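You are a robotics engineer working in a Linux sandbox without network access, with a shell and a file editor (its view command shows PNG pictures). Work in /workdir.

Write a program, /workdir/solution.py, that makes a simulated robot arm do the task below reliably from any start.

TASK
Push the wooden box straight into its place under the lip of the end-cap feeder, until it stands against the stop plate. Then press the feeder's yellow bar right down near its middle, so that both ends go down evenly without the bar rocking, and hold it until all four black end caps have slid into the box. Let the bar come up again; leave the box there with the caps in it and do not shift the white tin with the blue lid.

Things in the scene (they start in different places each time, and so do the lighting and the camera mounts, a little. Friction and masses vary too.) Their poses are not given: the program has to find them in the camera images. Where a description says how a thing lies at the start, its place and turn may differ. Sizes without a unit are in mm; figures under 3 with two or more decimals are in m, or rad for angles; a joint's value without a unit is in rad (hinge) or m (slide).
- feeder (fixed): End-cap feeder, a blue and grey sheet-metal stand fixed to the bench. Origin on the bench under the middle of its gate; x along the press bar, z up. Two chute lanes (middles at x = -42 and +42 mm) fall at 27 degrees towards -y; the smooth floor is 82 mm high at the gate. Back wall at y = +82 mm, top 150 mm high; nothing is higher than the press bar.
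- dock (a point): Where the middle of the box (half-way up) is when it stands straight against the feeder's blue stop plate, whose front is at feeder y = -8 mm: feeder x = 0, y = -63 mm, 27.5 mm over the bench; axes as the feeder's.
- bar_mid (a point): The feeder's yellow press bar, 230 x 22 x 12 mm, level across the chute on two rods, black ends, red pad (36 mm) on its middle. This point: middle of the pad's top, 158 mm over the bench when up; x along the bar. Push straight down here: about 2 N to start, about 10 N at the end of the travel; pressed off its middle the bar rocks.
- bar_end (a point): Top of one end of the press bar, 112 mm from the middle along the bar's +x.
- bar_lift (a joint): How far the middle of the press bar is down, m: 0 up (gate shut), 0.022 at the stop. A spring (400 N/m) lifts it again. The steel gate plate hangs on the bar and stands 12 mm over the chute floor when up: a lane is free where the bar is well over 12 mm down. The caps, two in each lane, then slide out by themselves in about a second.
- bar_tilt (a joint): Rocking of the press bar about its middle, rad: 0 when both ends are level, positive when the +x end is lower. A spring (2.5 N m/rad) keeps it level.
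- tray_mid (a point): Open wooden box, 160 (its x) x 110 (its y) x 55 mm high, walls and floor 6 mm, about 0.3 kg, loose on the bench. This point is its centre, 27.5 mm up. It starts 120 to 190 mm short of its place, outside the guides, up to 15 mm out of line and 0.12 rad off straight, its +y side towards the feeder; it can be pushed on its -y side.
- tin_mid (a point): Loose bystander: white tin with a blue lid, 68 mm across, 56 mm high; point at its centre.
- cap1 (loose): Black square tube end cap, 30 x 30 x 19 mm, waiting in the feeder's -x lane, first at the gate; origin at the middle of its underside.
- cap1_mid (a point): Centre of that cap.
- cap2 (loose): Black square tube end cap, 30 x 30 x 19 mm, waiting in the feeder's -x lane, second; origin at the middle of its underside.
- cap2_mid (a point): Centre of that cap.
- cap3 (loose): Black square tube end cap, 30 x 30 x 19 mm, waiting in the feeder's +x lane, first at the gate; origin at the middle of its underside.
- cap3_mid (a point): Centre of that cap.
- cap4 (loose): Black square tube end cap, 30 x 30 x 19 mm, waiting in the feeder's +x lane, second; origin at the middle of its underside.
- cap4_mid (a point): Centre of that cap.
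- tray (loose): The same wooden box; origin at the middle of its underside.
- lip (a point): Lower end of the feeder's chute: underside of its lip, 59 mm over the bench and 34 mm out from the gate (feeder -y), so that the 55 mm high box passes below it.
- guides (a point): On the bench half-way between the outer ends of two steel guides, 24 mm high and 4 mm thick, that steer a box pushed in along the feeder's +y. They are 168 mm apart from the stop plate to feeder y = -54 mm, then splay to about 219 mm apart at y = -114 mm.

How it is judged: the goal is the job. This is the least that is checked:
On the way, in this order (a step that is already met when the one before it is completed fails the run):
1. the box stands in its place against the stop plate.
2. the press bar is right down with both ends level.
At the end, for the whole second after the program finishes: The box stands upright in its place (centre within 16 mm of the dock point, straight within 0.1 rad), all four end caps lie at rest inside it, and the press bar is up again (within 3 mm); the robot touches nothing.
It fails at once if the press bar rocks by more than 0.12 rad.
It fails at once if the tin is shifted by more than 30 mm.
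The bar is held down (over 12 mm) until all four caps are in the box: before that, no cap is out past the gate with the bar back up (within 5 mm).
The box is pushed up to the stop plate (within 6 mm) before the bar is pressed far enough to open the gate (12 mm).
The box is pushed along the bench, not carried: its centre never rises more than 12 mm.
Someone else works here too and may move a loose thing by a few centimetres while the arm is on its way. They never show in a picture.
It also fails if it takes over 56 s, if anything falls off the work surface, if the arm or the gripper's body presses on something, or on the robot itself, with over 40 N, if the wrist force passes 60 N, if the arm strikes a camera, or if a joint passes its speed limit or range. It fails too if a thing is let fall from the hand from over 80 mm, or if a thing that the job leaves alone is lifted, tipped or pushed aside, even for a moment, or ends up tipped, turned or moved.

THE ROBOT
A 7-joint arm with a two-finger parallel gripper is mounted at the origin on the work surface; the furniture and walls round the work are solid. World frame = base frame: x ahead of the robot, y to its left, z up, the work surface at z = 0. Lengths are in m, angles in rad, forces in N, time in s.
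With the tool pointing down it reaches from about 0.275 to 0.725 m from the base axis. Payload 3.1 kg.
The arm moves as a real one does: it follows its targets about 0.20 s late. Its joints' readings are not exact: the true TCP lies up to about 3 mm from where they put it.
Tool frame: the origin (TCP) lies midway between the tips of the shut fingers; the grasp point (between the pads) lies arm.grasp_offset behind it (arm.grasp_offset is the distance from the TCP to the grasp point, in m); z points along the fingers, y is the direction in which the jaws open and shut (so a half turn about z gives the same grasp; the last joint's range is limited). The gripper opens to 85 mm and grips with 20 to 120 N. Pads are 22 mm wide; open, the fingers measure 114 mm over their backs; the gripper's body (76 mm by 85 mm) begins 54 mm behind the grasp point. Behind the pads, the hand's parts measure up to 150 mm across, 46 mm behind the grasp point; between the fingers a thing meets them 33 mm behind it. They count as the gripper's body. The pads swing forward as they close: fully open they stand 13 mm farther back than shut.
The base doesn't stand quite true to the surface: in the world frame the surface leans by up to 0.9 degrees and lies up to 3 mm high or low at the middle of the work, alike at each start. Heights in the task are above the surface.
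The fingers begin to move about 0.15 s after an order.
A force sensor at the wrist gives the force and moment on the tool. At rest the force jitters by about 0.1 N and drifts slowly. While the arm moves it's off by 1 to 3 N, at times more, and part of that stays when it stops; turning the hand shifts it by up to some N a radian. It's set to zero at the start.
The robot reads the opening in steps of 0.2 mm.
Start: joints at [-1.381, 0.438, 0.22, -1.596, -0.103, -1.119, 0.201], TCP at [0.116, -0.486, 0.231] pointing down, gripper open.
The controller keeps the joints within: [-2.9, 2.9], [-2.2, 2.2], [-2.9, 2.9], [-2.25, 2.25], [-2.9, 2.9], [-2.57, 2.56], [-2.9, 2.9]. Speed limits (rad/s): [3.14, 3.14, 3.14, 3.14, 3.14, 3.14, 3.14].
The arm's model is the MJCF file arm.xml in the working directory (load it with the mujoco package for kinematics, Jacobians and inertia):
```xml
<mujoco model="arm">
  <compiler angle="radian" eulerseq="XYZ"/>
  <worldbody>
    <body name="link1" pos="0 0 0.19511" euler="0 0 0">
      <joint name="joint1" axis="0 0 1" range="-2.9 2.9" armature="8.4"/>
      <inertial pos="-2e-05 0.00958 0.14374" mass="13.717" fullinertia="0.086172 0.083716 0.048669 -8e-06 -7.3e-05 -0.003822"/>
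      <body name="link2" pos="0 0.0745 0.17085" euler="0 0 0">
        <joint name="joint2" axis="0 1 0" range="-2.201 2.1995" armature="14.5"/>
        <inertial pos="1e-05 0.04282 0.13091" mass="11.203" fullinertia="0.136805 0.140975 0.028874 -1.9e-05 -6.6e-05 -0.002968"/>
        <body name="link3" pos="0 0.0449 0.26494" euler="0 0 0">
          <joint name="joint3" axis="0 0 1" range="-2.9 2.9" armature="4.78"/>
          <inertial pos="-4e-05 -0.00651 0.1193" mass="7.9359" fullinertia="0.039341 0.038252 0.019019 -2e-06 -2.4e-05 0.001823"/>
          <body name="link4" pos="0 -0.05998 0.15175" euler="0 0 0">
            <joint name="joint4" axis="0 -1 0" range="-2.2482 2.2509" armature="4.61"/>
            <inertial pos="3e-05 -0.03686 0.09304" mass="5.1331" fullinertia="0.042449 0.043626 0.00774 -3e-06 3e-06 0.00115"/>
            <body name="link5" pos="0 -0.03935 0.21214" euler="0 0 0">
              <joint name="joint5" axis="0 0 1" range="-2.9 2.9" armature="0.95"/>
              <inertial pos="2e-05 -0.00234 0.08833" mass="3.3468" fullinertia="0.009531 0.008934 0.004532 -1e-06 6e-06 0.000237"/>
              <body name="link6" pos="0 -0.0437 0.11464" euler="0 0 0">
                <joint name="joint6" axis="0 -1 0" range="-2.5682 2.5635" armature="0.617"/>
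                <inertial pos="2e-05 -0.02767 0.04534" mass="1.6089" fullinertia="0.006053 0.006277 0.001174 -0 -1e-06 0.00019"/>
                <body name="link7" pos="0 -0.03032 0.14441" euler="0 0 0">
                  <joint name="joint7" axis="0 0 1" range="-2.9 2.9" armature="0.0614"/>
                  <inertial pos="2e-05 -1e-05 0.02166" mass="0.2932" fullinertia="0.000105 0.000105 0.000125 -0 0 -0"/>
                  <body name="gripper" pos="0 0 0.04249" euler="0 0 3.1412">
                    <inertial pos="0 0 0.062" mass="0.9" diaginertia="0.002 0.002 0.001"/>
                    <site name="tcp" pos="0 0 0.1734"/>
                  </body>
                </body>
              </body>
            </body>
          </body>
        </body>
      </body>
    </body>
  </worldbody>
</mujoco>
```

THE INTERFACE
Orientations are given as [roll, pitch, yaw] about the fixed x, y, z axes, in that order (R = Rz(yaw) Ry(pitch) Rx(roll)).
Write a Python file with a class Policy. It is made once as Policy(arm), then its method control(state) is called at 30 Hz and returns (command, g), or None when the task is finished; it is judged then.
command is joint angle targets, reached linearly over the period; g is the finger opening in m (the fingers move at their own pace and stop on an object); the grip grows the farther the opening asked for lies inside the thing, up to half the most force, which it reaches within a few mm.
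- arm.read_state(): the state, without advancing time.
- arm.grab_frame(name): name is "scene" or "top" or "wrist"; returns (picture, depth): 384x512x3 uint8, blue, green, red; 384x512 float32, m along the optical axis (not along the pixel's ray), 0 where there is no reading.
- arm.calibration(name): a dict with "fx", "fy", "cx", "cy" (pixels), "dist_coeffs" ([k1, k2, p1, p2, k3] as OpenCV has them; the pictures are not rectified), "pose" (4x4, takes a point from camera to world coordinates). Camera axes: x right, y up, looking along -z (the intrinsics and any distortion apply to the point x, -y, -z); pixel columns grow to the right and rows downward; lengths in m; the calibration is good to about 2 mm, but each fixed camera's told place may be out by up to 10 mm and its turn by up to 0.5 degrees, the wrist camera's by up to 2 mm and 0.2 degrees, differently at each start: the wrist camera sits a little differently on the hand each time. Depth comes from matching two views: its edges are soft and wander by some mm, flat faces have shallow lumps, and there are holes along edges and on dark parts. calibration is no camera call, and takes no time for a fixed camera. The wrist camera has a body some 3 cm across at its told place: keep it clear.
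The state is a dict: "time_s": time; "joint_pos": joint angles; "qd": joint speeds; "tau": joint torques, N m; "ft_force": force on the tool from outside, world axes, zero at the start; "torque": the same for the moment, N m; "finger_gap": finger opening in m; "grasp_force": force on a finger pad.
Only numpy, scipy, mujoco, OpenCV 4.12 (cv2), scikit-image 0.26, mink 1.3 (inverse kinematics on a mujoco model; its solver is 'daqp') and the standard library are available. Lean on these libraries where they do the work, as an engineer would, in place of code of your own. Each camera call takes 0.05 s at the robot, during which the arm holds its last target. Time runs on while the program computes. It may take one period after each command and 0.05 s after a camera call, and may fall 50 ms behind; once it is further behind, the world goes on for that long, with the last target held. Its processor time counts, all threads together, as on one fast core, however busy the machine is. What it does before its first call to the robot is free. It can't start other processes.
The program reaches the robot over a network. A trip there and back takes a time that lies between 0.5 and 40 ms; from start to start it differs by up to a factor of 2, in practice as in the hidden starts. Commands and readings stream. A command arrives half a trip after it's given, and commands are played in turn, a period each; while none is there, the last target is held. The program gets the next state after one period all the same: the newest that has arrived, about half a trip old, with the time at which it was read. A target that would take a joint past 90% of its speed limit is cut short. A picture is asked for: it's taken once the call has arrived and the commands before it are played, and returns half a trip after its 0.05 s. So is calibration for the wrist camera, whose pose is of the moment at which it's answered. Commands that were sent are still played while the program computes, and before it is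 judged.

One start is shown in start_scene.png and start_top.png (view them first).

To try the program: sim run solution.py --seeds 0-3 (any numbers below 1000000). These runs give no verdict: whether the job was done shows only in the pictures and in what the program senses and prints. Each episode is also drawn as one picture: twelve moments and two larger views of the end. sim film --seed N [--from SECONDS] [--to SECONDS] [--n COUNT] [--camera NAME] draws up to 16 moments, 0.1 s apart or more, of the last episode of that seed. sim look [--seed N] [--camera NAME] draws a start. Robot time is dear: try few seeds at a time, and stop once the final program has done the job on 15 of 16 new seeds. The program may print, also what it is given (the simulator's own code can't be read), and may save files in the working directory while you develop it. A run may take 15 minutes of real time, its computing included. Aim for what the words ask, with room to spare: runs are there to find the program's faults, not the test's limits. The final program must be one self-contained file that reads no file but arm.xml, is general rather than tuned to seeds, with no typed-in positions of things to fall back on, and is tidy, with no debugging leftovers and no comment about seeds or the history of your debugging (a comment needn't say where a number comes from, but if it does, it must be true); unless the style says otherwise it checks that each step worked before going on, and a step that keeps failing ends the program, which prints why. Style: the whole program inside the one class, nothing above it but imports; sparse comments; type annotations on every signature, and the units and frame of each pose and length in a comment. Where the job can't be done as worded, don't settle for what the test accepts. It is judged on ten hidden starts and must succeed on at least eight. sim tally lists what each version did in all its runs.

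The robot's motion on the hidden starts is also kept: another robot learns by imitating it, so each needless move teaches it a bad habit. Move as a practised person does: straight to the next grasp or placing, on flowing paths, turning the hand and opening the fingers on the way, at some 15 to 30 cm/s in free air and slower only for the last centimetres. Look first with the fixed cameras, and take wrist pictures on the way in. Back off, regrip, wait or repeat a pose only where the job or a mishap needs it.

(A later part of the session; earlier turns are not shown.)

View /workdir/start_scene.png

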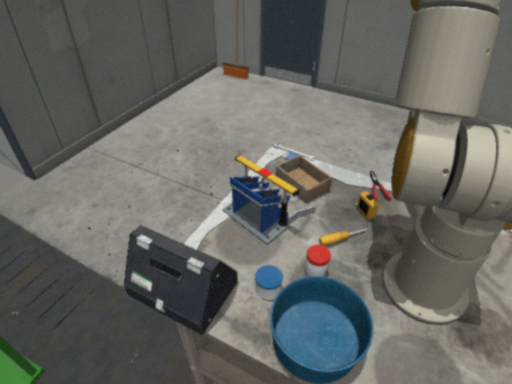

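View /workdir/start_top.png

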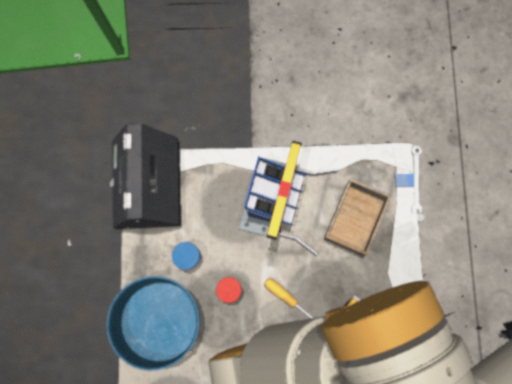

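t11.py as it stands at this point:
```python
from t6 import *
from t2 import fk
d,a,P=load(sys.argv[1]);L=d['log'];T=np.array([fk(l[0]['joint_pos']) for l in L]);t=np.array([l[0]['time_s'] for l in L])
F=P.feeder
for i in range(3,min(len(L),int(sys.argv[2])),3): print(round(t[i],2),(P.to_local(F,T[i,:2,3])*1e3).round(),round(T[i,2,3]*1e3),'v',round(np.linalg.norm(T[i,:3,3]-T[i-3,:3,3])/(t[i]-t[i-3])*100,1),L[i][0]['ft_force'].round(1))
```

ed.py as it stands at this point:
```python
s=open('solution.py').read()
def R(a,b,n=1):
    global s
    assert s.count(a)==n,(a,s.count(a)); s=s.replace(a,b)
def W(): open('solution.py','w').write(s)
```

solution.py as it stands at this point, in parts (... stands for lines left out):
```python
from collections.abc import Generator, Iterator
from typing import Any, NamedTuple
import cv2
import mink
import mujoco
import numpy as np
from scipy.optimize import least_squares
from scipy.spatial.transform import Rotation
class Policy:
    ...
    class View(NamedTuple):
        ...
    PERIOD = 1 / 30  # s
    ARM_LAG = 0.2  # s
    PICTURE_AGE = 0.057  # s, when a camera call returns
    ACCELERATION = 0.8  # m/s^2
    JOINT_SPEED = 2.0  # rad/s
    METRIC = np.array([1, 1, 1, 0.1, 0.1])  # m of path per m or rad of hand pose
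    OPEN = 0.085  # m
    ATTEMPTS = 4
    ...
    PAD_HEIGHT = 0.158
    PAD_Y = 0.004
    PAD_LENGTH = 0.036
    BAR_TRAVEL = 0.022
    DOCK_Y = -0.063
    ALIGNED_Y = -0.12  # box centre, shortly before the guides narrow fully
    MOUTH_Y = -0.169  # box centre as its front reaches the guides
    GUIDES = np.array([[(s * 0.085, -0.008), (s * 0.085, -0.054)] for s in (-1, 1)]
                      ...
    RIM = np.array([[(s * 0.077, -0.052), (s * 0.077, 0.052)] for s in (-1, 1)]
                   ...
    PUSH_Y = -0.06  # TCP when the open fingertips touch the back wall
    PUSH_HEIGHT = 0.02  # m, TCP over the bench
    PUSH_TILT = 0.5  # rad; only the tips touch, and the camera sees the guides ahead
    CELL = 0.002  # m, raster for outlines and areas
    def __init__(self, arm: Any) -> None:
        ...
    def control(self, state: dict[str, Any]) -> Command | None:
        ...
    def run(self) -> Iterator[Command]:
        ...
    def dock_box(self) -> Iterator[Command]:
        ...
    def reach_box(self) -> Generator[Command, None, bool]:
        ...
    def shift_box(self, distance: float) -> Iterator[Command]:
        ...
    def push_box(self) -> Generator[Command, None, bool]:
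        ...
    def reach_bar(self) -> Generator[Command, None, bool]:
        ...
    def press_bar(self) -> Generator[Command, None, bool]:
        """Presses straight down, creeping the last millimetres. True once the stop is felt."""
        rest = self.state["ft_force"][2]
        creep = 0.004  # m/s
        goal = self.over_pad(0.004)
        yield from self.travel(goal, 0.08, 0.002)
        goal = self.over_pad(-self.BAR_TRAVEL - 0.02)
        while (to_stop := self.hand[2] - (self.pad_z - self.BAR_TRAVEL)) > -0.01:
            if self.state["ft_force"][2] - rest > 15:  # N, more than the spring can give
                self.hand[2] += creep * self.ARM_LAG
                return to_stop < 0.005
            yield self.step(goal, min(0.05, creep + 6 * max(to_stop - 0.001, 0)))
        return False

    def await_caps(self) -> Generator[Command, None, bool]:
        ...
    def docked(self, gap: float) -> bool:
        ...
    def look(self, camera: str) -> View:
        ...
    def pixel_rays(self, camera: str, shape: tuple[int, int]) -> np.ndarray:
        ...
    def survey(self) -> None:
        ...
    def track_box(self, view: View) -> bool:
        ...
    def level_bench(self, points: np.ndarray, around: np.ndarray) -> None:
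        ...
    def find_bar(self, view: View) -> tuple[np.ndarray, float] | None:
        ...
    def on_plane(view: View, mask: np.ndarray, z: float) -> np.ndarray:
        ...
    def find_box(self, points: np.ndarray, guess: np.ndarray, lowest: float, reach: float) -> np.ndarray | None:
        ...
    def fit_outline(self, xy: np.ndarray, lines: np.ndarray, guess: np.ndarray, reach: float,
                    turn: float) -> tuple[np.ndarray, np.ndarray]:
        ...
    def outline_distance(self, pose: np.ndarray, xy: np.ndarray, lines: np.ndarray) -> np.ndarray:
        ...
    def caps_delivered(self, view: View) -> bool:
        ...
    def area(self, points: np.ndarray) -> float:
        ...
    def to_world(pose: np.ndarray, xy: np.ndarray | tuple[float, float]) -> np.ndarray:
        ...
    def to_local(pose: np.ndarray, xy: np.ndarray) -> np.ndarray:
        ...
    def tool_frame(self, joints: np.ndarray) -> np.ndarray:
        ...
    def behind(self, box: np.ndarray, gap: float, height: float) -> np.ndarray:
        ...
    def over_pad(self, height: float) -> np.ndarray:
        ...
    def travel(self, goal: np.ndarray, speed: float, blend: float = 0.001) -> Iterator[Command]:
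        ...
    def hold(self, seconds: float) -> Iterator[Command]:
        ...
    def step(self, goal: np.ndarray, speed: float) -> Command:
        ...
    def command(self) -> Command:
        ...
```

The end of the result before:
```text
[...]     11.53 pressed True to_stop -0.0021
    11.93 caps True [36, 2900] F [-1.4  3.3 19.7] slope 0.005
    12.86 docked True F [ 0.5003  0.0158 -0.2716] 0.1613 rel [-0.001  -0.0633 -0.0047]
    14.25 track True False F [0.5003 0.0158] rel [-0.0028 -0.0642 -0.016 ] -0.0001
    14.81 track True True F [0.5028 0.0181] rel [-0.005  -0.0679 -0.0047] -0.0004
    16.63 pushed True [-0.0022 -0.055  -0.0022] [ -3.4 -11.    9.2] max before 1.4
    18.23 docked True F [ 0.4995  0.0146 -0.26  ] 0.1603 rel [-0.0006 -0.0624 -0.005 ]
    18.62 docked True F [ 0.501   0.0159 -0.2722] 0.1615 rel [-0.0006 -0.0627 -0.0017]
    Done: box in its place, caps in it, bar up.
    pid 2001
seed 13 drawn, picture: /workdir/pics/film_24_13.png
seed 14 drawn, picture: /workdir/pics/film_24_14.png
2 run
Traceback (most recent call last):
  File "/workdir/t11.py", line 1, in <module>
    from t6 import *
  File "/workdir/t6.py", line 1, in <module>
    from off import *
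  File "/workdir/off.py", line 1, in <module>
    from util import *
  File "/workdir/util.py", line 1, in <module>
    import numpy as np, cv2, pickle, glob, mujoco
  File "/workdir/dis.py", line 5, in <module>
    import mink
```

```bash
cd /workdir; rm -rf dis.py __pycache__; python t11.py 2002 370
```

```text
0.22 [-147. -581.] 229 v 0.0 [-0.1 -0.1 -0.2]
0.32 [-146. -581.] 229 v 0.3 [ 0.  -0.8 -0.5]
0.42 [-145. -577.] 228 v 4.7 [-0.9 -0.3  0.7]
0.52 [-140. -567.] 225 v 11.2 [ 0.1  0.7 -0.1]
0.62 [-132. -553.] 221 v 17.2 [ 0.3 -0.1 -0.7]
0.72 [-122. -534.] 216 v 21.8 [-0.3  0.3  0.4]
0.82 [-112. -513.] 211 v 23.3 [ 3.  -1.5  0.7]
0.92 [-102. -494.] 205 v 22.8 [-2.  -1.6  0.1]
1.02 [ -93. -475.] 200 v 21.5 [ 0.8 -0.5  1.3]
1.12 [ -84. -458.] 197 v 20.0 [1.  0.4 0.3]
1.23 [ -74. -442.] 193 v 19.0 [-0.1 -1.4 -1.9]
1.32 [ -67. -422.] 186 v 22.0 [-1.5  0.2 -1.5]
1.42 [ -56. -402.] 181 v 23.9 [-0.7  1.2 -1.1]
1.52 [ -45. -383.] 175 v 22.2 [ 0.5 -1.   0.8]
1.69 [ -31. -357.] 167 v 18.2 [ 2.5 -1.5 -0.4]
1.79 [ -26. -349.] 164 v 10.1 [-0.3 -1.3  0.4]
1.89 [ -21. -340.] 159 v 12.1 [-0.2 -1.7  1.2]
1.99 [ -17. -332.] 147 v 14.5 [ 2.  -3.  -0.8]
2.09 [ -18. -325.] 131 v 17.5 [ 1.8 -1.2  0.7]
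2.26 [ -17. -318.] 101 v 18.4 [ 1.6 -2.3 -0.7]
2.36 [ -17. -315.] 88 v 12.9 [-0.5 -0.3 -0.8]
2.46 [ -13. -311.] 76 v 12.9 [ 0.2 -0.4  0.1]
2.56 [ -10. -305.] 62 v 16.2 [-0.   0.3 -0. ]
2.66 [  -8. -299.] 47 v 16.2 [ 1.1 -0.9 -1.1]
2.76 [  -8. -291.] 36 v 13.6 [ 0.2 -0.4 -0.7]
2.86 [  -7. -283.] 29 v 10.3 [ 0.9 -0.7 -0.2]
2.96 [  -5. -274.] 26 v 9.7 [ 1.1 -0.   0.1]
3.06 [  -4. -266.] 24 v 8.7 [ 0.1 -0.4 -0.5]
3.22 [  -1. -253.] 23 v 7.7 [ 1.2 -0.7  1. ]
3.32 [  -1. -249.] 23 v 4.9 [-0.5 -1.5  0.7]
3.42 [  -0. -243.] 22 v 6.1 [-0.  -1.1  0. ]
3.52 [   0. -235.] 22 v 7.5 [-0.4 -0.2  0.9]
3.69 [   1. -222.] 22 v 7.8 [ 0.2 -1.  -0.2]
3.79 [   1. -218.] 21 v 4.4 [-0.3 -1.4  1.2]
3.89 [   3. -212.] 21 v 6.0 [-0.4 -0.9  0.4]
3.99 [   5. -205.] 21 v 7.9 [ 0.9 -1.9  0. ]
4.16 [   6. -192.] 22 v 7.7 [ 1.3 -0.3 -0.7]
4.26 [   6. -187.] 22 v 4.7 [-0.2 -1.3 -1.2]
4.36 [   6. -183.] 22 v 3.8 [-7.1 -2.4 -0.3]
4.46 [   7. -180.] 22 v 3.5 [-4.  -3.2  1.4]
4.56 [   5. -176.] 21 v 3.7 [-10.6  -5.6   6.3]
4.66 [   4. -174.] 21 v 3.2 [-16.7  -7.8  10.6]
4.76 [   4. -172.] 21 v 1.9 [-13.   -7.2   5.1]
4.86 [   4. -172.] 20 v 0.6 [-13.2 -10.3  11.5]
4.96 [   3. -171.] 20 v 0.5 [-11.6 -11.   13.7]
5.06 [   3. -171.] 20 v 0.5 [ -9.8 -11.3  12. ]
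5.16 [   3. -170.] 20 v 1.1 [ 1.8 -1.8  0.5]
5.26 [   1. -166.] 20 v 4.1 [ 0.5 -0.1 -0.3]
5.36 [   0. -166.] 21 v 1.0 [ 0.3 -1.   0.3]
5.46 [   0. -164.] 21 v 2.3 [-0.2 -0.6 -0.8]
5.56 [   0. -160.] 22 v 3.7 [ 0.6 -0.8 -0.6]
5.66 [   0. -158.] 22 v 2.6 [-0.  -0.5 -1.1]
5.76 [   0. -156.] 22 v 1.8 [ 0.7 -0.9 -1.2]
5.86 [   0. -154.] 22 v 1.7 [ 0.3 -0.6 -0.7]
5.96 [   0. -153.] 22 v 1.8 [ 0.3 -0.7 -0.5]
6.06 [   0. -151.] 22 v 1.8 [ 0.6 -0.7 -0.5]
6.16 [   0. -149.] 22 v 1.8 [ 0.8 -0.9 -0.9]
6.26 [   0. -147.] 22 v 1.8 [ 0.3 -0.6 -0.5]
6.36 [   0. -145.] 22 v 1.8 [ 0.3 -0.9 -0.7]
6.46 [   0. -144.] 22 v 1.8 [ 0.4 -0.9 -0.6]
6.56 [   0. -142.] 22 v 1.8 [ 0.9 -0.9 -0.8]
6.66 [   0. -140.] 22 v 1.8 [ 0.4 -1.1 -1.2]
6.76 [   0. -138.] 22 v 1.8 [ 0.1 -1.1 -1. ]
6.86 [   0. -136.] 22 v 1.8 [ 0.1 -1.1 -1. ]
6.96 [   0. -135.] 22 v 1.8 [-0.1 -0.7 -1.2]
7.06 [   0. -133.] 22 v 1.8 [ 0.8 -1.4 -0.6]
7.16 [   0. -131.] 22 v 1.8 [ 0.4 -0.6 -0.8]
7.26 [   1. -129.] 22 v 1.7 [ 0.1 -2.2 -0.3]
7.36 [   1. -129.] 22 v 0.7 [-1.2 -6.9  2. ]
7.46 [   2. -128.] 22 v 0.9 [ -1.8 -10.5   4. ]
7.56 [   2. -128.] 22 v 0.1 [ -1.4 -10.    3.6]
7.66 [   1. -129.] 22 v 1.0 [2.1 0.3 0.6]
7.76 [  -1. -138.] 22 v 9.2 [ 0.8 -1.   0.4]
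7.86 [   1. -145.] 27 v 9.0 [ 1.4  0.1 -0.7]
7.96 [   2. -153.] 37 v 12.5 [ 0.1 -3.2 -0.5]
8.06 [   1. -154.] 51 v 14.2 [-0.1 -1.6 -0.6]
8.16 [   2. -147.] 70 v 20.2 [ 1.3 -0.6 -0.4]
8.26 [   1. -138.] 89 v 21.3 [0.6 0.5 0. ]
8.36 [   1. -130.] 106 v 18.7 [-0.6  1.6 -0.6]
8.46 [   0. -123.] 121 v 16.4 [1.  0.7 0. ]
8.56 [   1. -117.] 135 v 15.2 [ 0.4  1.2 -1.3]
8.66 [   1. -112.] 148 v 14.5 [2.4 1.1 0.9]
8.76 [  -3. -108.] 161 v 13.4 [-0.9 -0.5  0.5]
8.86 [  -2. -100.] 173 v 15.0 [-0.1 -0.8  1.2]
8.96 [ -1. -89.] 181 v 13.6 [-2.7 -0.8 -0.8]
9.06 [ -1. -75.] 187 v 14.9 [ 0.4 -0.1  0.6]
9.16 [ -0. -59.] 193 v 17.3 [ 0.2 -0.9  0.6]
9.32 [  1. -34.] 197 v 15.0 [-0.  -0.1 -1. ]
9.43 [  1. -26.] 198 v 7.7 [-0.3  0.3  0.9]
9.52 [  1. -19.] 196 v 7.8 [ 1.  -1.1  1. ]
9.69 [ -3. -13.] 186 v 7.5 [-0.5 -0.4 -0. ]
9.79 [-1. -9.] 181 v 6.3 [0.3 0.2 1.6]
9.89 [-1. -6.] 174 v 7.4 [0.9 0.1 0.3]
9.99 [-2. -6.] 167 v 6.8 [-0.2  0.1 -0.1]
10.09 [-3. -7.] 162 v 5.6 [ 0.4 -0.   0.1]
10.19 [-2. -7.] 157 v 5.0 [-0.3  0.6  3. ]
10.29 [-2. -7.] 152 v 5.0 [-0.7  0.9  5.5]
10.39 [-2. -7.] 147 v 4.4 [-0.4  0.9  6.9]
10.49 [-2. -7.] 145 v 2.9 [-0.5  1.3  8.3]
10.59 [-2. -7.] 143 v 1.7 [-0.8  1.1  8.7]
10.69 [-2. -7.] 142 v 0.9 [-0.7  1.5  8.9]
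10.79 [-2. -7.] 141 v 0.6 [-0.8  1.5  8.7]
10.89 [-2. -7.] 141 v 0.5 [-1.1  1.8  9.1]
10.99 [-2. -7.] 140 v 0.4 [-1.1  1.7  9.3]
11.09 [-2. -7.] 140 v 0.4 [-1.3  2.1  9.5]
11.19 [-2. -7.] 140 v 0.4 [-1.1  1.9  9.5]
11.29 [-2. -7.] 139 v 0.4 [-1.2  2.2  9.8]
11.39 [-2. -7.] 139 v 0.4 [-1.2  2.1  9.8]
11.49 [-2. -7.] 139 v 0.4 [-1.6  2.2 10.1]
11.59 [-2. -7.] 138 v 0.4 [-1.7  2.2 10.2]
11.69 [-2. -7.] 138 v 0.4 [-1.7  2.1 10.4]
11.79 [-2. -7.] 137 v 0.3 [-2.2  2.5 13.8]
11.89 [-2. -7.] 137 v 0.1 [-3.2  3.1 17.8]
11.99 [-2. -7.] 137 v 0.0 [-3.8  3.4 19.8]
12.09 [-2. -7.] 137 v 0.0 [-3.9  3.4 19.7]
12.19 [-2. -7.] 137 v 0.0 [-3.9  3.3 19.8]
12.35 [-2. -7.] 137 v 0.0 [-3.8  3.5 19.8]
12.45 [-2. -7.] 137 v 0.0 [-4.   3.5 19.8]
12.55 [-2. -7.] 137 v 0.2 [ 1.8  2.6 10.4]
12.65 [-2. -7.] 144 v 6.3 [ 8.7 -3.1  7.3]
12.75 [-4. -7.] 156 v 12.1 [ 2.3 -0.2  2. ]
12.85 [-6. -7.] 169 v 13.1 [ 0.5  1.  -0.1]
12.95 [-6. -6.] 181 v 12.3 [0.3 1.  0.8]
```

```bash
cd /workdir; sed -i 's/- rest > 15:/- rest > 17:/' solution.py; sed -n 1,250p solution.py; awk 'length>120' solution.py
```

```text
from collections.abc import Generator, Iterator
from typing import Any, NamedTuple

import cv2
import mink
import mujoco
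import numpy as np
from scipy.optimize import least_squares
from scipy.spatial.transform import Rotation


class Policy:
    """Docks the box under the feeder, then holds the bar down until the caps are in.

    Units: m, rad, s, N. A planar pose is (x, y, yaw), world frame. A hand pose is
    (x, y, z, heading, tilt) of the TCP, world frame: heading is the direction of tool x
    (the camera's side), and tilt swings the fingertips from straight down towards it.
    """

    Command = tuple[np.ndarray, float]  # joint targets (rad), finger opening (m)

    class View(NamedTuple):
        picture: np.ndarray
        points: np.ndarray  # per pixel, m, world frame; NaN without a reading and on the hand
        rays: np.ndarray  # per pixel, m, camera frame, at 1 m depth
        camera: np.ndarray  # 4x4, m, world frame
        tool: np.ndarray  # 4x4, m, world frame

    PERIOD = 1 / 30  # s
    ARM_LAG = 0.2  # s
    PICTURE_AGE = 0.057  # s, when a camera call returns
    ACCELERATION = 0.8  # m/s^2
    JOINT_SPEED = 2.0  # rad/s
    METRIC = np.array([1, 1, 1, 0.1, 0.1])  # m of path per m or rad of hand pose
    OPEN = 0.085  # m
    ATTEMPTS = 4

    # m, feeder frame
    PAD_HEIGHT = 0.158
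    PAD_Y = 0.004
    PAD_LENGTH = 0.036
    BAR_TRAVEL = 0.022
    DOCK_Y = -0.063
    ALIGNED_Y = -0.12  # box centre, shortly before the guides narrow fully
    MOUTH_Y = -0.169  # box centre as its front reaches the guides
    GUIDES = np.array([[(s * 0.085, -0.008), (s * 0.085, -0.054)] for s in (-1, 1)]
                      + [[(s * 0.085, -0.054), (s * 0.1105, -0.114)] for s in (-1, 1)])

    # m, box frame
    RIM = np.array([[(s * 0.077, -0.052), (s * 0.077, 0.052)] for s in (-1, 1)]
                   + [[(-0.077, s * 0.052), (0.077, s * 0.052)] for s in (-1, 1)])
    PUSH_Y = -0.06  # TCP when the open fingertips touch the back wall

    PUSH_HEIGHT = 0.02  # m, TCP over the bench
    PUSH_TILT = 0.5  # rad; only the tips touch, and the camera sees the guides ahead
    CELL = 0.002  # m, raster for outlines and areas

    def __init__(self, arm: Any) -> None:
        self.arm = arm
        model = mujoco.MjModel.from_xml_path("arm.xml")
        self.commanded = mink.Configuration(model)
        self.measured = mink.Configuration(model)
        self.hand_task = mink.FrameTask("tcp", "site", 1.0, 0.3, lm_damping=1e-3)
        self.posture_task = mink.PostureTask(model, cost=[0, 0, 3e-3, 4e-3, 0, 0, 0])
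        self.limits = [mink.ConfigurationLimit(model, min_distance_from_limits=0.08)]
        self.rays: dict[str, np.ndarray] = {}
        self.lens = {name: arm.calibration(name) for name in ("top", "scene", "wrist")}

        self.state = arm.read_state()
        self.commanded.update(self.state["joint_pos"])
        self.posture_task.set_target(self.state["joint_pos"])
        tool = self.tool_frame(self.state["joint_pos"])
        self.mount = np.linalg.inv(tool) @ self.lens["wrist"]["pose"]  # camera in tool frame, m
        self.hand = np.r_[tool[:3, 3], np.arctan2(tool[1, 0], tool[0, 0]), 0]  # commanded hand pose
        self.velocity = np.zeros(5)  # m/s along the path
        self.speed_cap = np.inf  # m/s along the path at which a joint reaches JOINT_SPEED
        self.opening = self.OPEN

        self.feeder = np.zeros(3)  # planar pose
        self.box = np.zeros(3)  # planar pose
        self.bench_z = 0.0  # m, world
        self.pad_z = 0.0  # m, world, with the bar up
        self.guides_seen = False
        self.job = self.run()

    def control(self, state: dict[str, Any]) -> Command | None:
        self.state = state
        try:
            return next(self.job, None)
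        except RuntimeError as reason:
            print(f"Stopped: {reason}")
            return None

    # The job

    def run(self) -> Iterator[Command]:
        self.survey()
        yield from self.dock_box()
        bottomed = yield from self.press_bar()
        filled = bottomed and (yield from self.await_caps())
        yield from self.travel(self.over_pad(0.04), 0.15)
        yield from self.hold(self.ARM_LAG)
        if not bottomed:
            raise RuntimeError("the bar did not reach its stop")
        if not filled:
            raise RuntimeError("the caps did not all slide into the box")

        view = self.look("wrist")
        bar = self.find_bar(view)
        if bar is None or bar[1] < self.pad_z - 0.003:
            raise RuntimeError("the bar did not come up again")
        box = self.find_box(view.points, self.box, 0.04, 0.06)
        if box is None:
            raise RuntimeError("the wrist camera cannot find the filled box")
        self.box = box
        if not self.docked(0.011):  # the falling caps knock the box back by some mm
            yield from self.dock_box()
        print("Done: box in its place, caps in it, bar up.")

    def dock_box(self) -> Iterator[Command]:
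        """Ends just over the pad, having seen the box against the stop plate."""
        for _ in range(self.ATTEMPTS):
            if not (yield from self.reach_box()):
                yield from self.shift_box(-self.to_local(self.feeder, self.box[:2])[0])
            elif (yield from self.push_box()) and (yield from self.reach_bar()):
                return
        raise RuntimeError("the box would not go in against the stop plate")

    def reach_box(self) -> Generator[Command, None, bool]:
        """Swoops in behind the box, looking again on the way. False if it lies too far out of line to steer."""
        self.opening = self.OPEN
        for gap, height, speed, blend in ((0.07, 0.15, 0.3, 0.04), (0.05, 0.06, 0.2, 0.025)):  # m, m, m/s, m
            for _ in range(self.ATTEMPTS):
                expected = self.box
                yield from self.travel(self.behind(self.box, gap, height), speed, blend)
                if self.track_box(self.look("wrist")) and np.linalg.norm((self.box - expected)[:2]) < 0.06:
                    break
                yield from self.hold(self.ARM_LAG)
            else:
                raise RuntimeError("the wrist camera cannot find the box")
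        x, y = self.to_local(self.feeder, self.box[:2])
        if abs(x) > 0.024 + 0.35 * max(self.MOUTH_Y - y, 0):
            yield from self.travel(self.behind(self.box, 0.03, 0.11), 0.2, 0.02)
            return False
        yield from self.travel(self.behind(self.box, 0.025, self.PUSH_HEIGHT), 0.18, 0.015)
        yield from self.travel(self.behind(self.box, 0.0, self.PUSH_HEIGHT), 0.1, 0.006)
        return True

    def shift_box(self, distance: float) -> Iterator[Command]:
        """Slides the box `distance` (m) along the feeder's x, with the backs of the open fingers inside it."""
        play = 0.02  # m, between finger and side wall
        start = np.r_[self.box[:2], self.bench_z + self.PUSH_HEIGHT, self.box[2] + np.pi / 2, 0]
        along = np.array([np.cos(self.feeder[2]), np.sin(self.feeder[2]), 0, 0, 0])
        up = np.array([0, 0, 0.08, 0, 0])  # m
        end = start + along * distance
        yield from self.travel(start + up, 0.2, 0.006)
        yield from self.travel(start, 0.12, 0.004)
        yield from self.travel(end + along * np.copysign(play, distance), 0.06)
        yield from self.travel(end + up / 8, 0.1, 0.006)
        yield from self.travel(end + up * 1.4, 0.2, 0.02)
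        self.box = np.r_[end[:2], self.box[2]]

    def push_box(self) -> Generator[Command, None, bool]:
        """Steers the box onto the feeder's centre line and pushes it home. True if the stop plate was felt."""
        rest = self.state["ft_force"]
        slip = 0.0  # m, box centre to the right of the hand's line of push
        next_look = self.to_local(self.feeder, self.box[:2])[1] + 0.012  # m, feeder y of the box
        seated = False
        for _ in range(round(8 / self.PERIOD)):
            box_y = self.to_local(self.feeder, self.hand[:2])[1] - self.PUSH_Y
            if next_look < box_y < self.ALIGNED_Y + 0.005:
                next_look = max(box_y + 0.03, -0.155)
                view = self.look("wrist")
                if self.track_box(view):
                    slip = float(view.tool[:2, 1] @ (self.box[:2] - view.tool[:2, 3]))
            side, ahead = self.to_local(np.r_[0, 0, self.feeder[2]], (self.state["ft_force"] - rest)[:2])
            resisted = ahead < -6  # N
            doubt = 0.008 if self.guides_seen else 0.025  # m, in the stop plate's place
            seated = resisted and box_y > self.DOCK_Y - doubt
            if seated or ahead < -25 or abs(slip) > 0.02 or box_y > self.DOCK_Y + doubt + 0.015:
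                break

            goal_y = self.ALIGNED_Y if box_y < self.ALIGNED_Y - 0.01 else box_y + 0.02
            speed = 0.08 if self.guides_seen or box_y < self.ALIGNED_Y else 0.04
            speed = min(speed, 0.018 + 5 * max(self.DOCK_Y - doubt - box_y, 0))
            if resisted:
                # Wedged on a guide: give way sideways, which is where the dock really lies.
                shift = self.to_world(self.feeder, (np.sign(side) * 0.012 * self.PERIOD, 0)) - self.feeder[:2]
                self.feeder[:2] += shift
                self.hand[:2] += shift
                yield from self.hold(self.PERIOD)
            else:
                goal = np.r_[self.to_world(self.feeder, (-slip, goal_y)), self.feeder[2]]
                yield self.step(self.behind(goal, 0.0, self.PUSH_HEIGHT), speed)
        self.velocity[:] = 0
        pushing = np.r_[self.hand[:2], self.hand[3] - np.pi / 2]
        self.box = np.r_[self.to_world(pushing, (slip, -self.PUSH_Y)), pushing[2]]
        yield from self.travel(self.behind(self.box, 0.03, self.PUSH_HEIGHT), 0.15, 0.014)
        return seated

    def reach_bar(self) -> Generator[Command, None, bool]:
        """Arcs over to the pad, turning so that the camera sees both lanes. True if the box is docked."""
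        self.opening = 0.0
        crest = np.r_[self.to_world(self.feeder, (0, -0.075)), self.bench_z + 0.205, self.feeder[2] + 0.5, 0.1]
        yield from self.travel(crest, 0.28, 0.045)
        for height, speed, blend in ((0.04, 0.25, 0.022), (0.012, 0.15, 0.004)):  # m, m/s, m
            yield from self.travel(self.over_pad(height), speed, blend)
            for _ in range(self.ATTEMPTS):
                view = self.look("wrist")
                bar = self.find_bar(view)
                box = self.find_box(view.points, self.box, 0.04, 0.06)
                if bar is not None and box is not None:
                    break
                yield from self.hold(self.ARM_LAG)
            else:
                raise RuntimeError("the wrist camera cannot find the bar and the box")
            (self.feeder, self.pad_z), self.box = bar, box
            if not self.docked(0.004):
                yield from self.travel(crest, 0.25, 0.04)
                return False
        return True

    def press_bar(self) -> Generator[Command, None, bool]:
        """Presses straight down, creeping the last millimetres. True once the stop is felt."""
        rest = self.state["ft_force"][2]
        creep = 0.004  # m/s
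        goal = self.over_pad(0.004)
        yield from self.travel(goal, 0.08, 0.002)
        goal = self.over_pad(-self.BAR_TRAVEL - 0.02)
        while (to_stop := self.hand[2] - (self.pad_z - self.BAR_TRAVEL)) > -0.01:
            if self.state["ft_force"][2] - rest > 17:  # N, more than the spring can give
                self.hand[2] += creep * self.ARM_LAG
                return to_stop < 0.005
            yield self.step(goal, min(0.05, creep + 6 * max(to_stop - 0.001, 0)))
        return False

    def await_caps(self) -> Generator[Command, None, bool]:
        """Keeps the bar down until the chute is empty and the caps lie in the box."""
        for _ in range(12):
            yield from self.hold(0.4)
            if self.caps_delivered(self.look("wrist")):
                return True
        return False

    def docked(self, gap: float) -> bool:
        """True if the box stands straight between the guides, less than `gap` (m) from the stop plate."""
        x, y = self.to_local(self.feeder, self.box[:2])
        return abs(x) < 0.01 and y > self.DOCK_Y - gap and abs(self.box[2] - self.feeder[2]) < 0.07

    # Perception
```

```bash
cd /workdir; python - <<'E'
import ed; from ed import R,W
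R('''        goal = self.over_pad(0.004)
        yield from self.travel(goal, 0.08, 0.002)
''','''        yield from self.travel(self.over_pad(0.004), 0.08, 0.002)
''')
R("self.box[2] + np.pi / 2, 0]\n","self.box[2] + np.pi / 2, 0]  # hand pose\n")
R("self.hand[3] - np.pi / 2]\n","self.hand[3] - np.pi / 2]  # planar pose\n")
R("        crest = np.r_","        # Hand pose clear of the bar, a third of the way through the turn.\n        crest = np.r_")
R("self.DOCK_Y - 0.155)), self.feeder[2]]\n","self.DOCK_Y - 0.155)), self.feeder[2]]  # planar pose\n")
R("self.hand[:2])[1] - self.PUSH_Y\n","self.hand[:2])[1] - self.PUSH_Y  # m, feeder frame, as commanded\n")
R("        height = black[:, 2] - self.bench_z\n        x, y = self.to_local(self.feeder, black[:, :2]).T\n","        height = black[:, 2] - self.bench_z  # m\n        x, y = self.to_local(self.feeder, black[:, :2]).T  # m, feeder frame\n")
R("the box holds about four caps' worth","black tops cover a good part of the box's floor")
W()
E
awk 'length>120' solution.py; sim run solution.py --seeds 100-115 | tee out.txt
```

```text
seed 100: ran (12.82 s, 0.05 s of it while the program computed)
  peaks (forces smoothed over 0.04 s; joint_speed as a share of its limit): {'wrist_N': 22.64, 'joint_speed': 0.64}
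  printed:
    Done: box in its place, caps in it, bar up.
seed 101: ran (12.76 s, 0.06 s of it while the program computed)
  peaks (forces smoothed over 0.04 s; joint_speed as a share of its limit): {'wrist_N': 21.44, 'joint_speed': 0.64}
  printed:
    Done: box in its place, caps in it, bar up.
seed 102: ran (12.4 s, 0.06 s of it while the program computed)
  peaks (forces smoothed over 0.04 s; joint_speed as a share of its limit): {'wrist_N': 19.95, 'joint_speed': 0.64}
  printed:
    Done: box in its place, caps in it, bar up.
seed 103: ran (12.97 s, 0.07 s of it while the program computed)
  peaks (forces smoothed over 0.04 s; joint_speed as a share of its limit): {'wrist_N': 21.37, 'joint_speed': 0.65}
  printed:
    Done: box in its place, caps in it, bar up.
seed 104: ran (12.94 s)
  peaks (forces smoothed over 0.04 s; joint_speed as a share of its limit): {'wrist_N': 22.19, 'joint_speed': 0.64}
  printed:
    Done: box in its place, caps in it, bar up.
seed 105: ran (13.23 s, 0.07 s of it while the program computed)
  peaks (forces smoothed over 0.04 s; joint_speed as a share of its limit): {'wrist_N': 22.3, 'joint_speed': 0.64}
  printed:
    Done: box in its place, caps in it, bar up.
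seed 106: ran (13.28 s, 0.06 s of it while the program computed)
  peaks (forces smoothed over 0.04 s; joint_speed as a share of its limit): {'wrist_N': 21.64, 'joint_speed': 0.64}
  printed:
    Done: box in its place, caps in it, bar up.
seed 107: ran (12.48 s, 0.06 s of it while the program computed)
  peaks (forces smoothed over 0.04 s; joint_speed as a share of its limit): {'wrist_N': 21.92, 'joint_speed': 0.64}
  printed:
    Done: box in its place, caps in it, bar up.
seed 108: ran (13.02 s)
  peaks (forces smoothed over 0.04 s; joint_speed as a share of its limit): {'wrist_N': 23.33, 'joint_speed': 0.64}
  printed:
    Done: box in its place, caps in it, bar up.
seed 109: ran (13.05 s, 0.05 s of it while the program computed)
  peaks (forces smoothed over 0.04 s; joint_speed as a share of its limit): {'wrist_N': 21.57, 'joint_speed': 0.64}
  printed:
    Done: box in its place, caps in it, bar up.
seed 110: ran (13.19 s)
  peaks (forces smoothed over 0.04 s; joint_speed as a share of its limit): {'wrist_N': 23.64, 'joint_speed': 0.64}
  printed:
    Done: box in its place, caps in it, bar up.
seed 111: ran (13.37 s, 0.05 s of it while the program computed)
  peaks (forces smoothed over 0.04 s; joint_speed as a share of its limit): {'wrist_N': 21.61, 'joint_speed': 0.64}
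  printed:
    Done: box in its place, caps in it, bar up.
seed 112: ran (13.37 s, 0.06 s of it while the program computed)
  peaks (forces smoothed over 0.04 s; joint_speed as a share of its limit): {'wrist_N': 22.46, 'joint_speed': 0.64}
  printed:
    Done: box in its place, caps in it, bar up.
seed 113: ran (12.81 s, 0.06 s of it while the program computed)
  peaks (forces smoothed over 0.04 s; joint_speed as a share of its limit): {'wrist_N': 21.8, 'joint_speed': 0.64}
  printed:
    Done: box in its place, caps in it, bar up.
seed 114: ran (12.69 s)
  peaks (forces smoothed over 0.04 s; joint_speed as a share of its limit): {'wrist_N': 21.88, 'joint_speed': 0.64}
  printed:
    Done: box in its place, caps in it, bar up.
seed 115: ran (12.72 s, 0.05 s of it while the program computed)
  peaks (forces smoothed over 0.04 s; joint_speed as a share of its limit): {'wrist_N': 22.24, 'joint_speed': 0.64}
  printed:
    Done: box in its place, caps in it, bar up.
seed 100 drawn, picture: /workdir/pics/film_40_100.png
seed 101 drawn, picture: /workdir/pics/film_40_101.png
seed 102 drawn, picture: /workdir/pics/film_40_102.png
seed 103 drawn, picture: /workdir/pics/film_40_103.png
seed 104 drawn, picture: /workdir/pics/film_40_104.png
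seed 105 drawn, picture: /workdir/pics/film_40_105.png
seed 106 drawn, picture: /workdir/pics/film_40_106.png
seed 107 drawn, picture: /workdir/pics/film_40_107.png
seed 108 drawn, picture: /workdir/pics/film_40_108.png
seed 109 drawn, picture: /workdir/pics/film_40_109.png
seed 110 drawn, picture: /workdir/pics/film_40_110.png
seed 111 drawn, picture: /workdir/pics/film_40_111.png
seed 112 drawn, picture: /workdir/pics/film_40_112.png
seed 113 drawn, picture: /workdir/pics/film_40_113.png
seed 114 drawn, picture: /workdir/pics/film_40_114.png
seed 115 drawn, picture: /workdir/pics/film_40_115.png
16 run
```

```bash
cd /workdir; python -c "
import cv2,numpy as np
F=[cv2.imread(f'pics/film_40_{i}.png') for i in range(100,116)]
ims=[cv2.resize(f[760:1000,230:470],None,fx=2,fy=2,interpolation=cv2.INTER_CUBIC) for f in F]
ims=[(255*(i/255)**.7).astype(np.uint8) for i in ims]
cv2.imwrite('pics/m.png',np.vstack([np.hstack(ims[i:i+4]) for i in range(0,16,4)]))
ims=[np.hstack([f[70:225,90:260],f[520:675,990:1160]]) for f in F]
cv2.imwrite('pics/w.png',cv2.resize(np.vstack([np.hstack(ims[i:i+4]) for i in range(0,16,4)]),None,fx=1.45,fy=1.45))"; sim tally solution.py
```

View /workdir/pics/m.png

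View /workdir/pics/w.png

```text
version 1, probe.py: 4 runs, on seeds 0-3; peak wrist force 0 N, highest fall 0 mm, largest shift of a thing to be left alone 0 mm
version 2, probe2.py: 2 runs, on seeds 0-1; peak wrist force 60 N, highest fall 28 mm, largest shift of a thing to be left alone 0 mm
version 3, dev.py: 4 runs, on seeds 0-3; peak wrist force 22 N, highest fall 31 mm, largest shift of a thing to be left alone 0 mm
version 4, dev.py: 8 runs, on seeds 10-17; peak wrist force 23 N, highest fall 33 mm, largest shift of a thing to be left alone 0 mm
version 5, dis.py: 4 runs, on seeds 13-16; peak wrist force 22 N, highest fall 30 mm, largest shift of a thing to be left alone 0 mm
version 6, dis.py: 2 runs, on seeds 13-14; peak wrist force 23 N, highest fall 28 mm, largest shift of a thing to be left alone 0 mm
version 7, solution.py as it stands: 16 runs, on seeds 100-115; peak wrist force 24 N, highest fall 33 mm, largest shift of a thing to be left alone 0 mm
```

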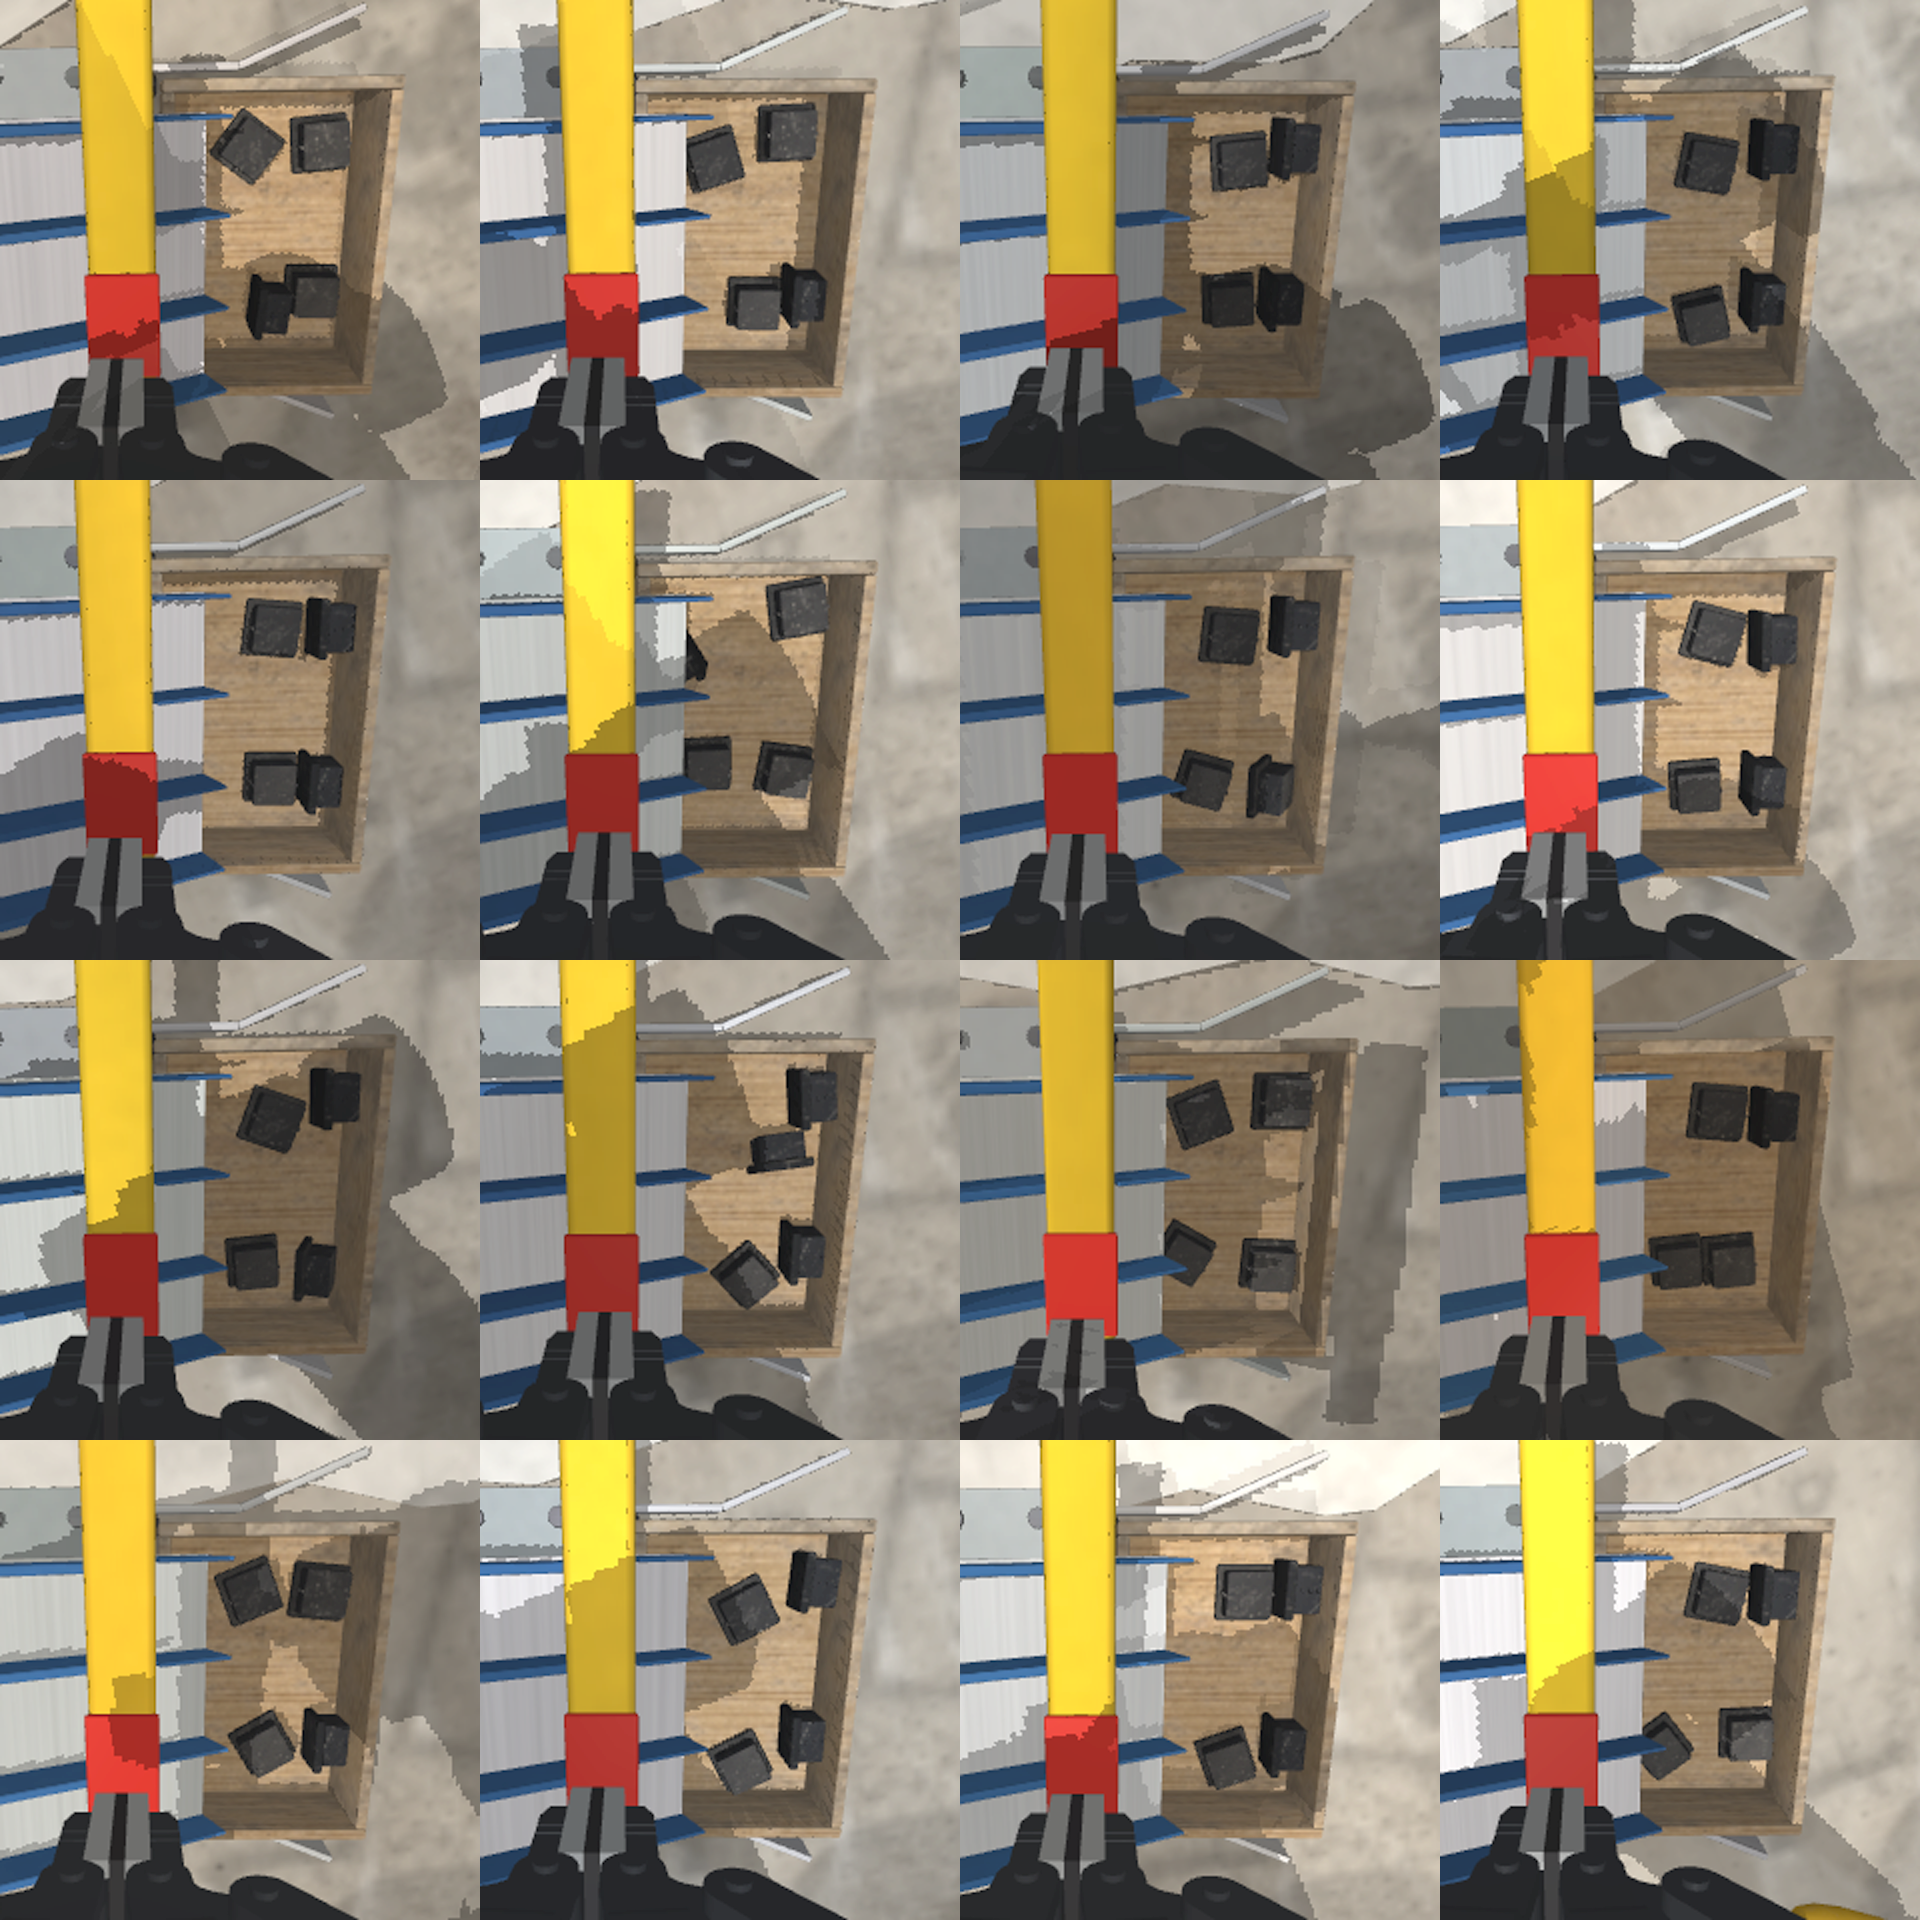

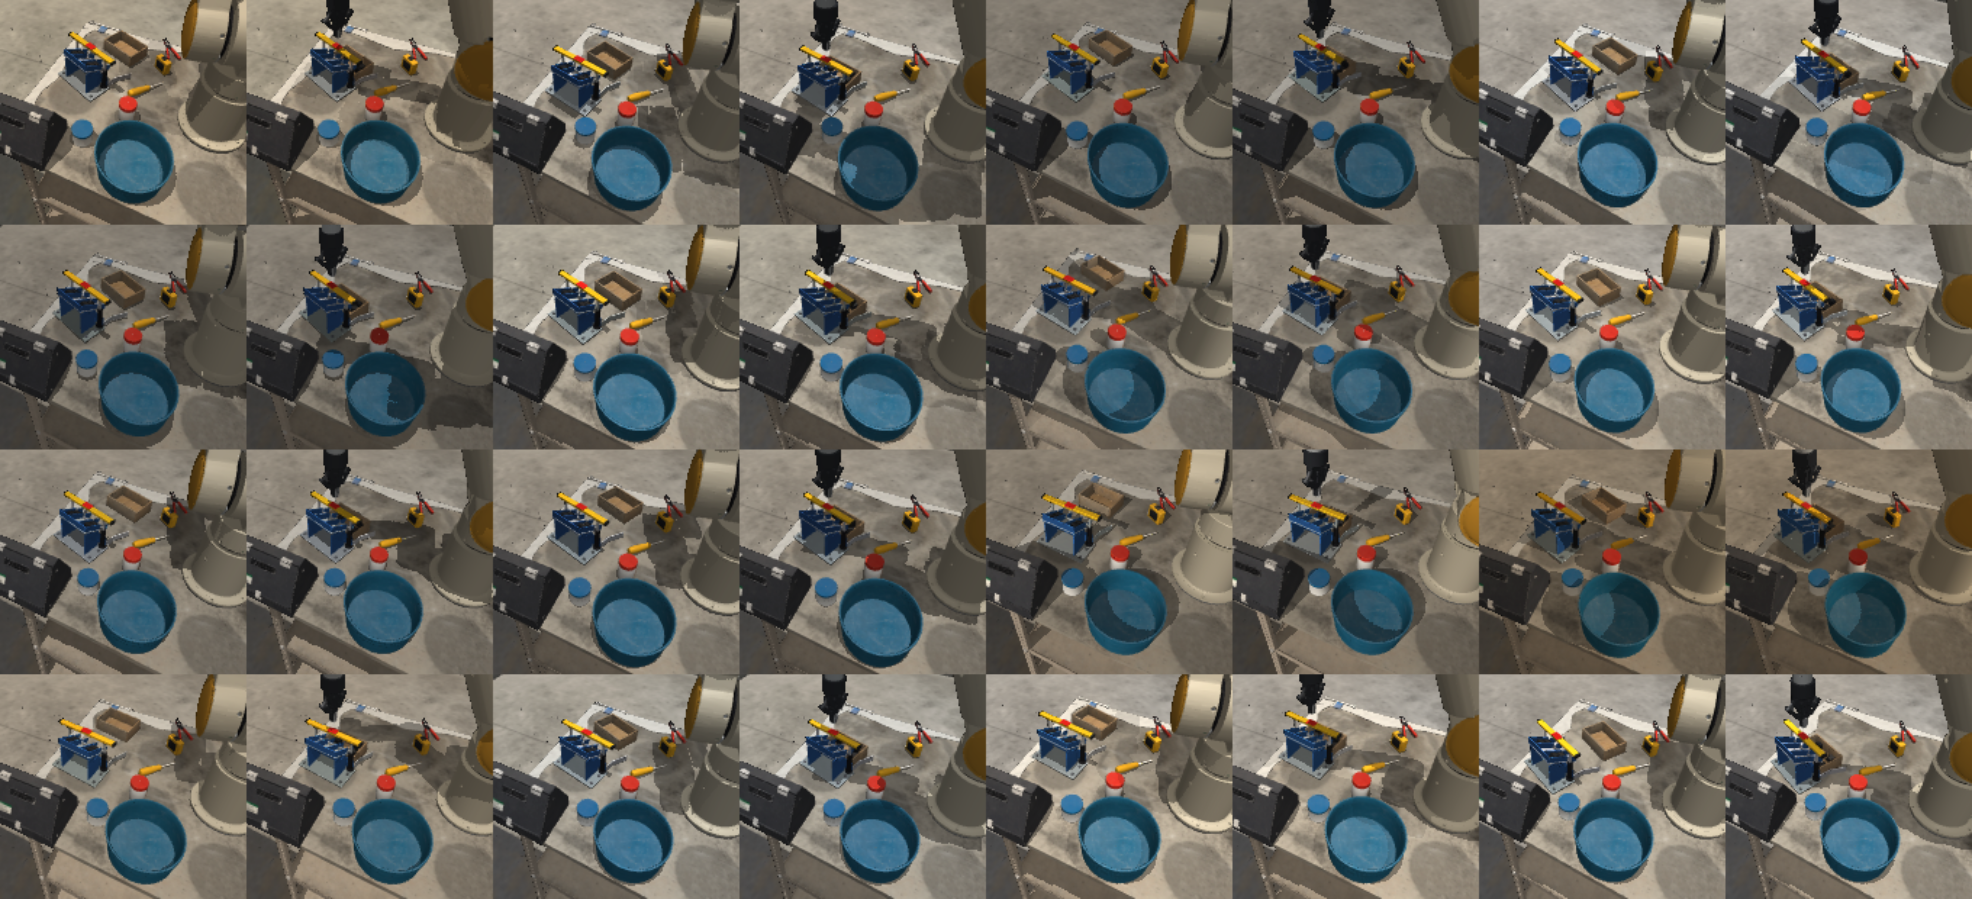

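```bash
cd /workdir; rm -rf t[0-9]*.py probe*.py dev*.py distail.py wedtail.py ed.py kin.py off.py util.py out.txt data __pycache__; ls
```

```text
arm.xml
pics
solution.py
start_scene.png
start_top.png
```

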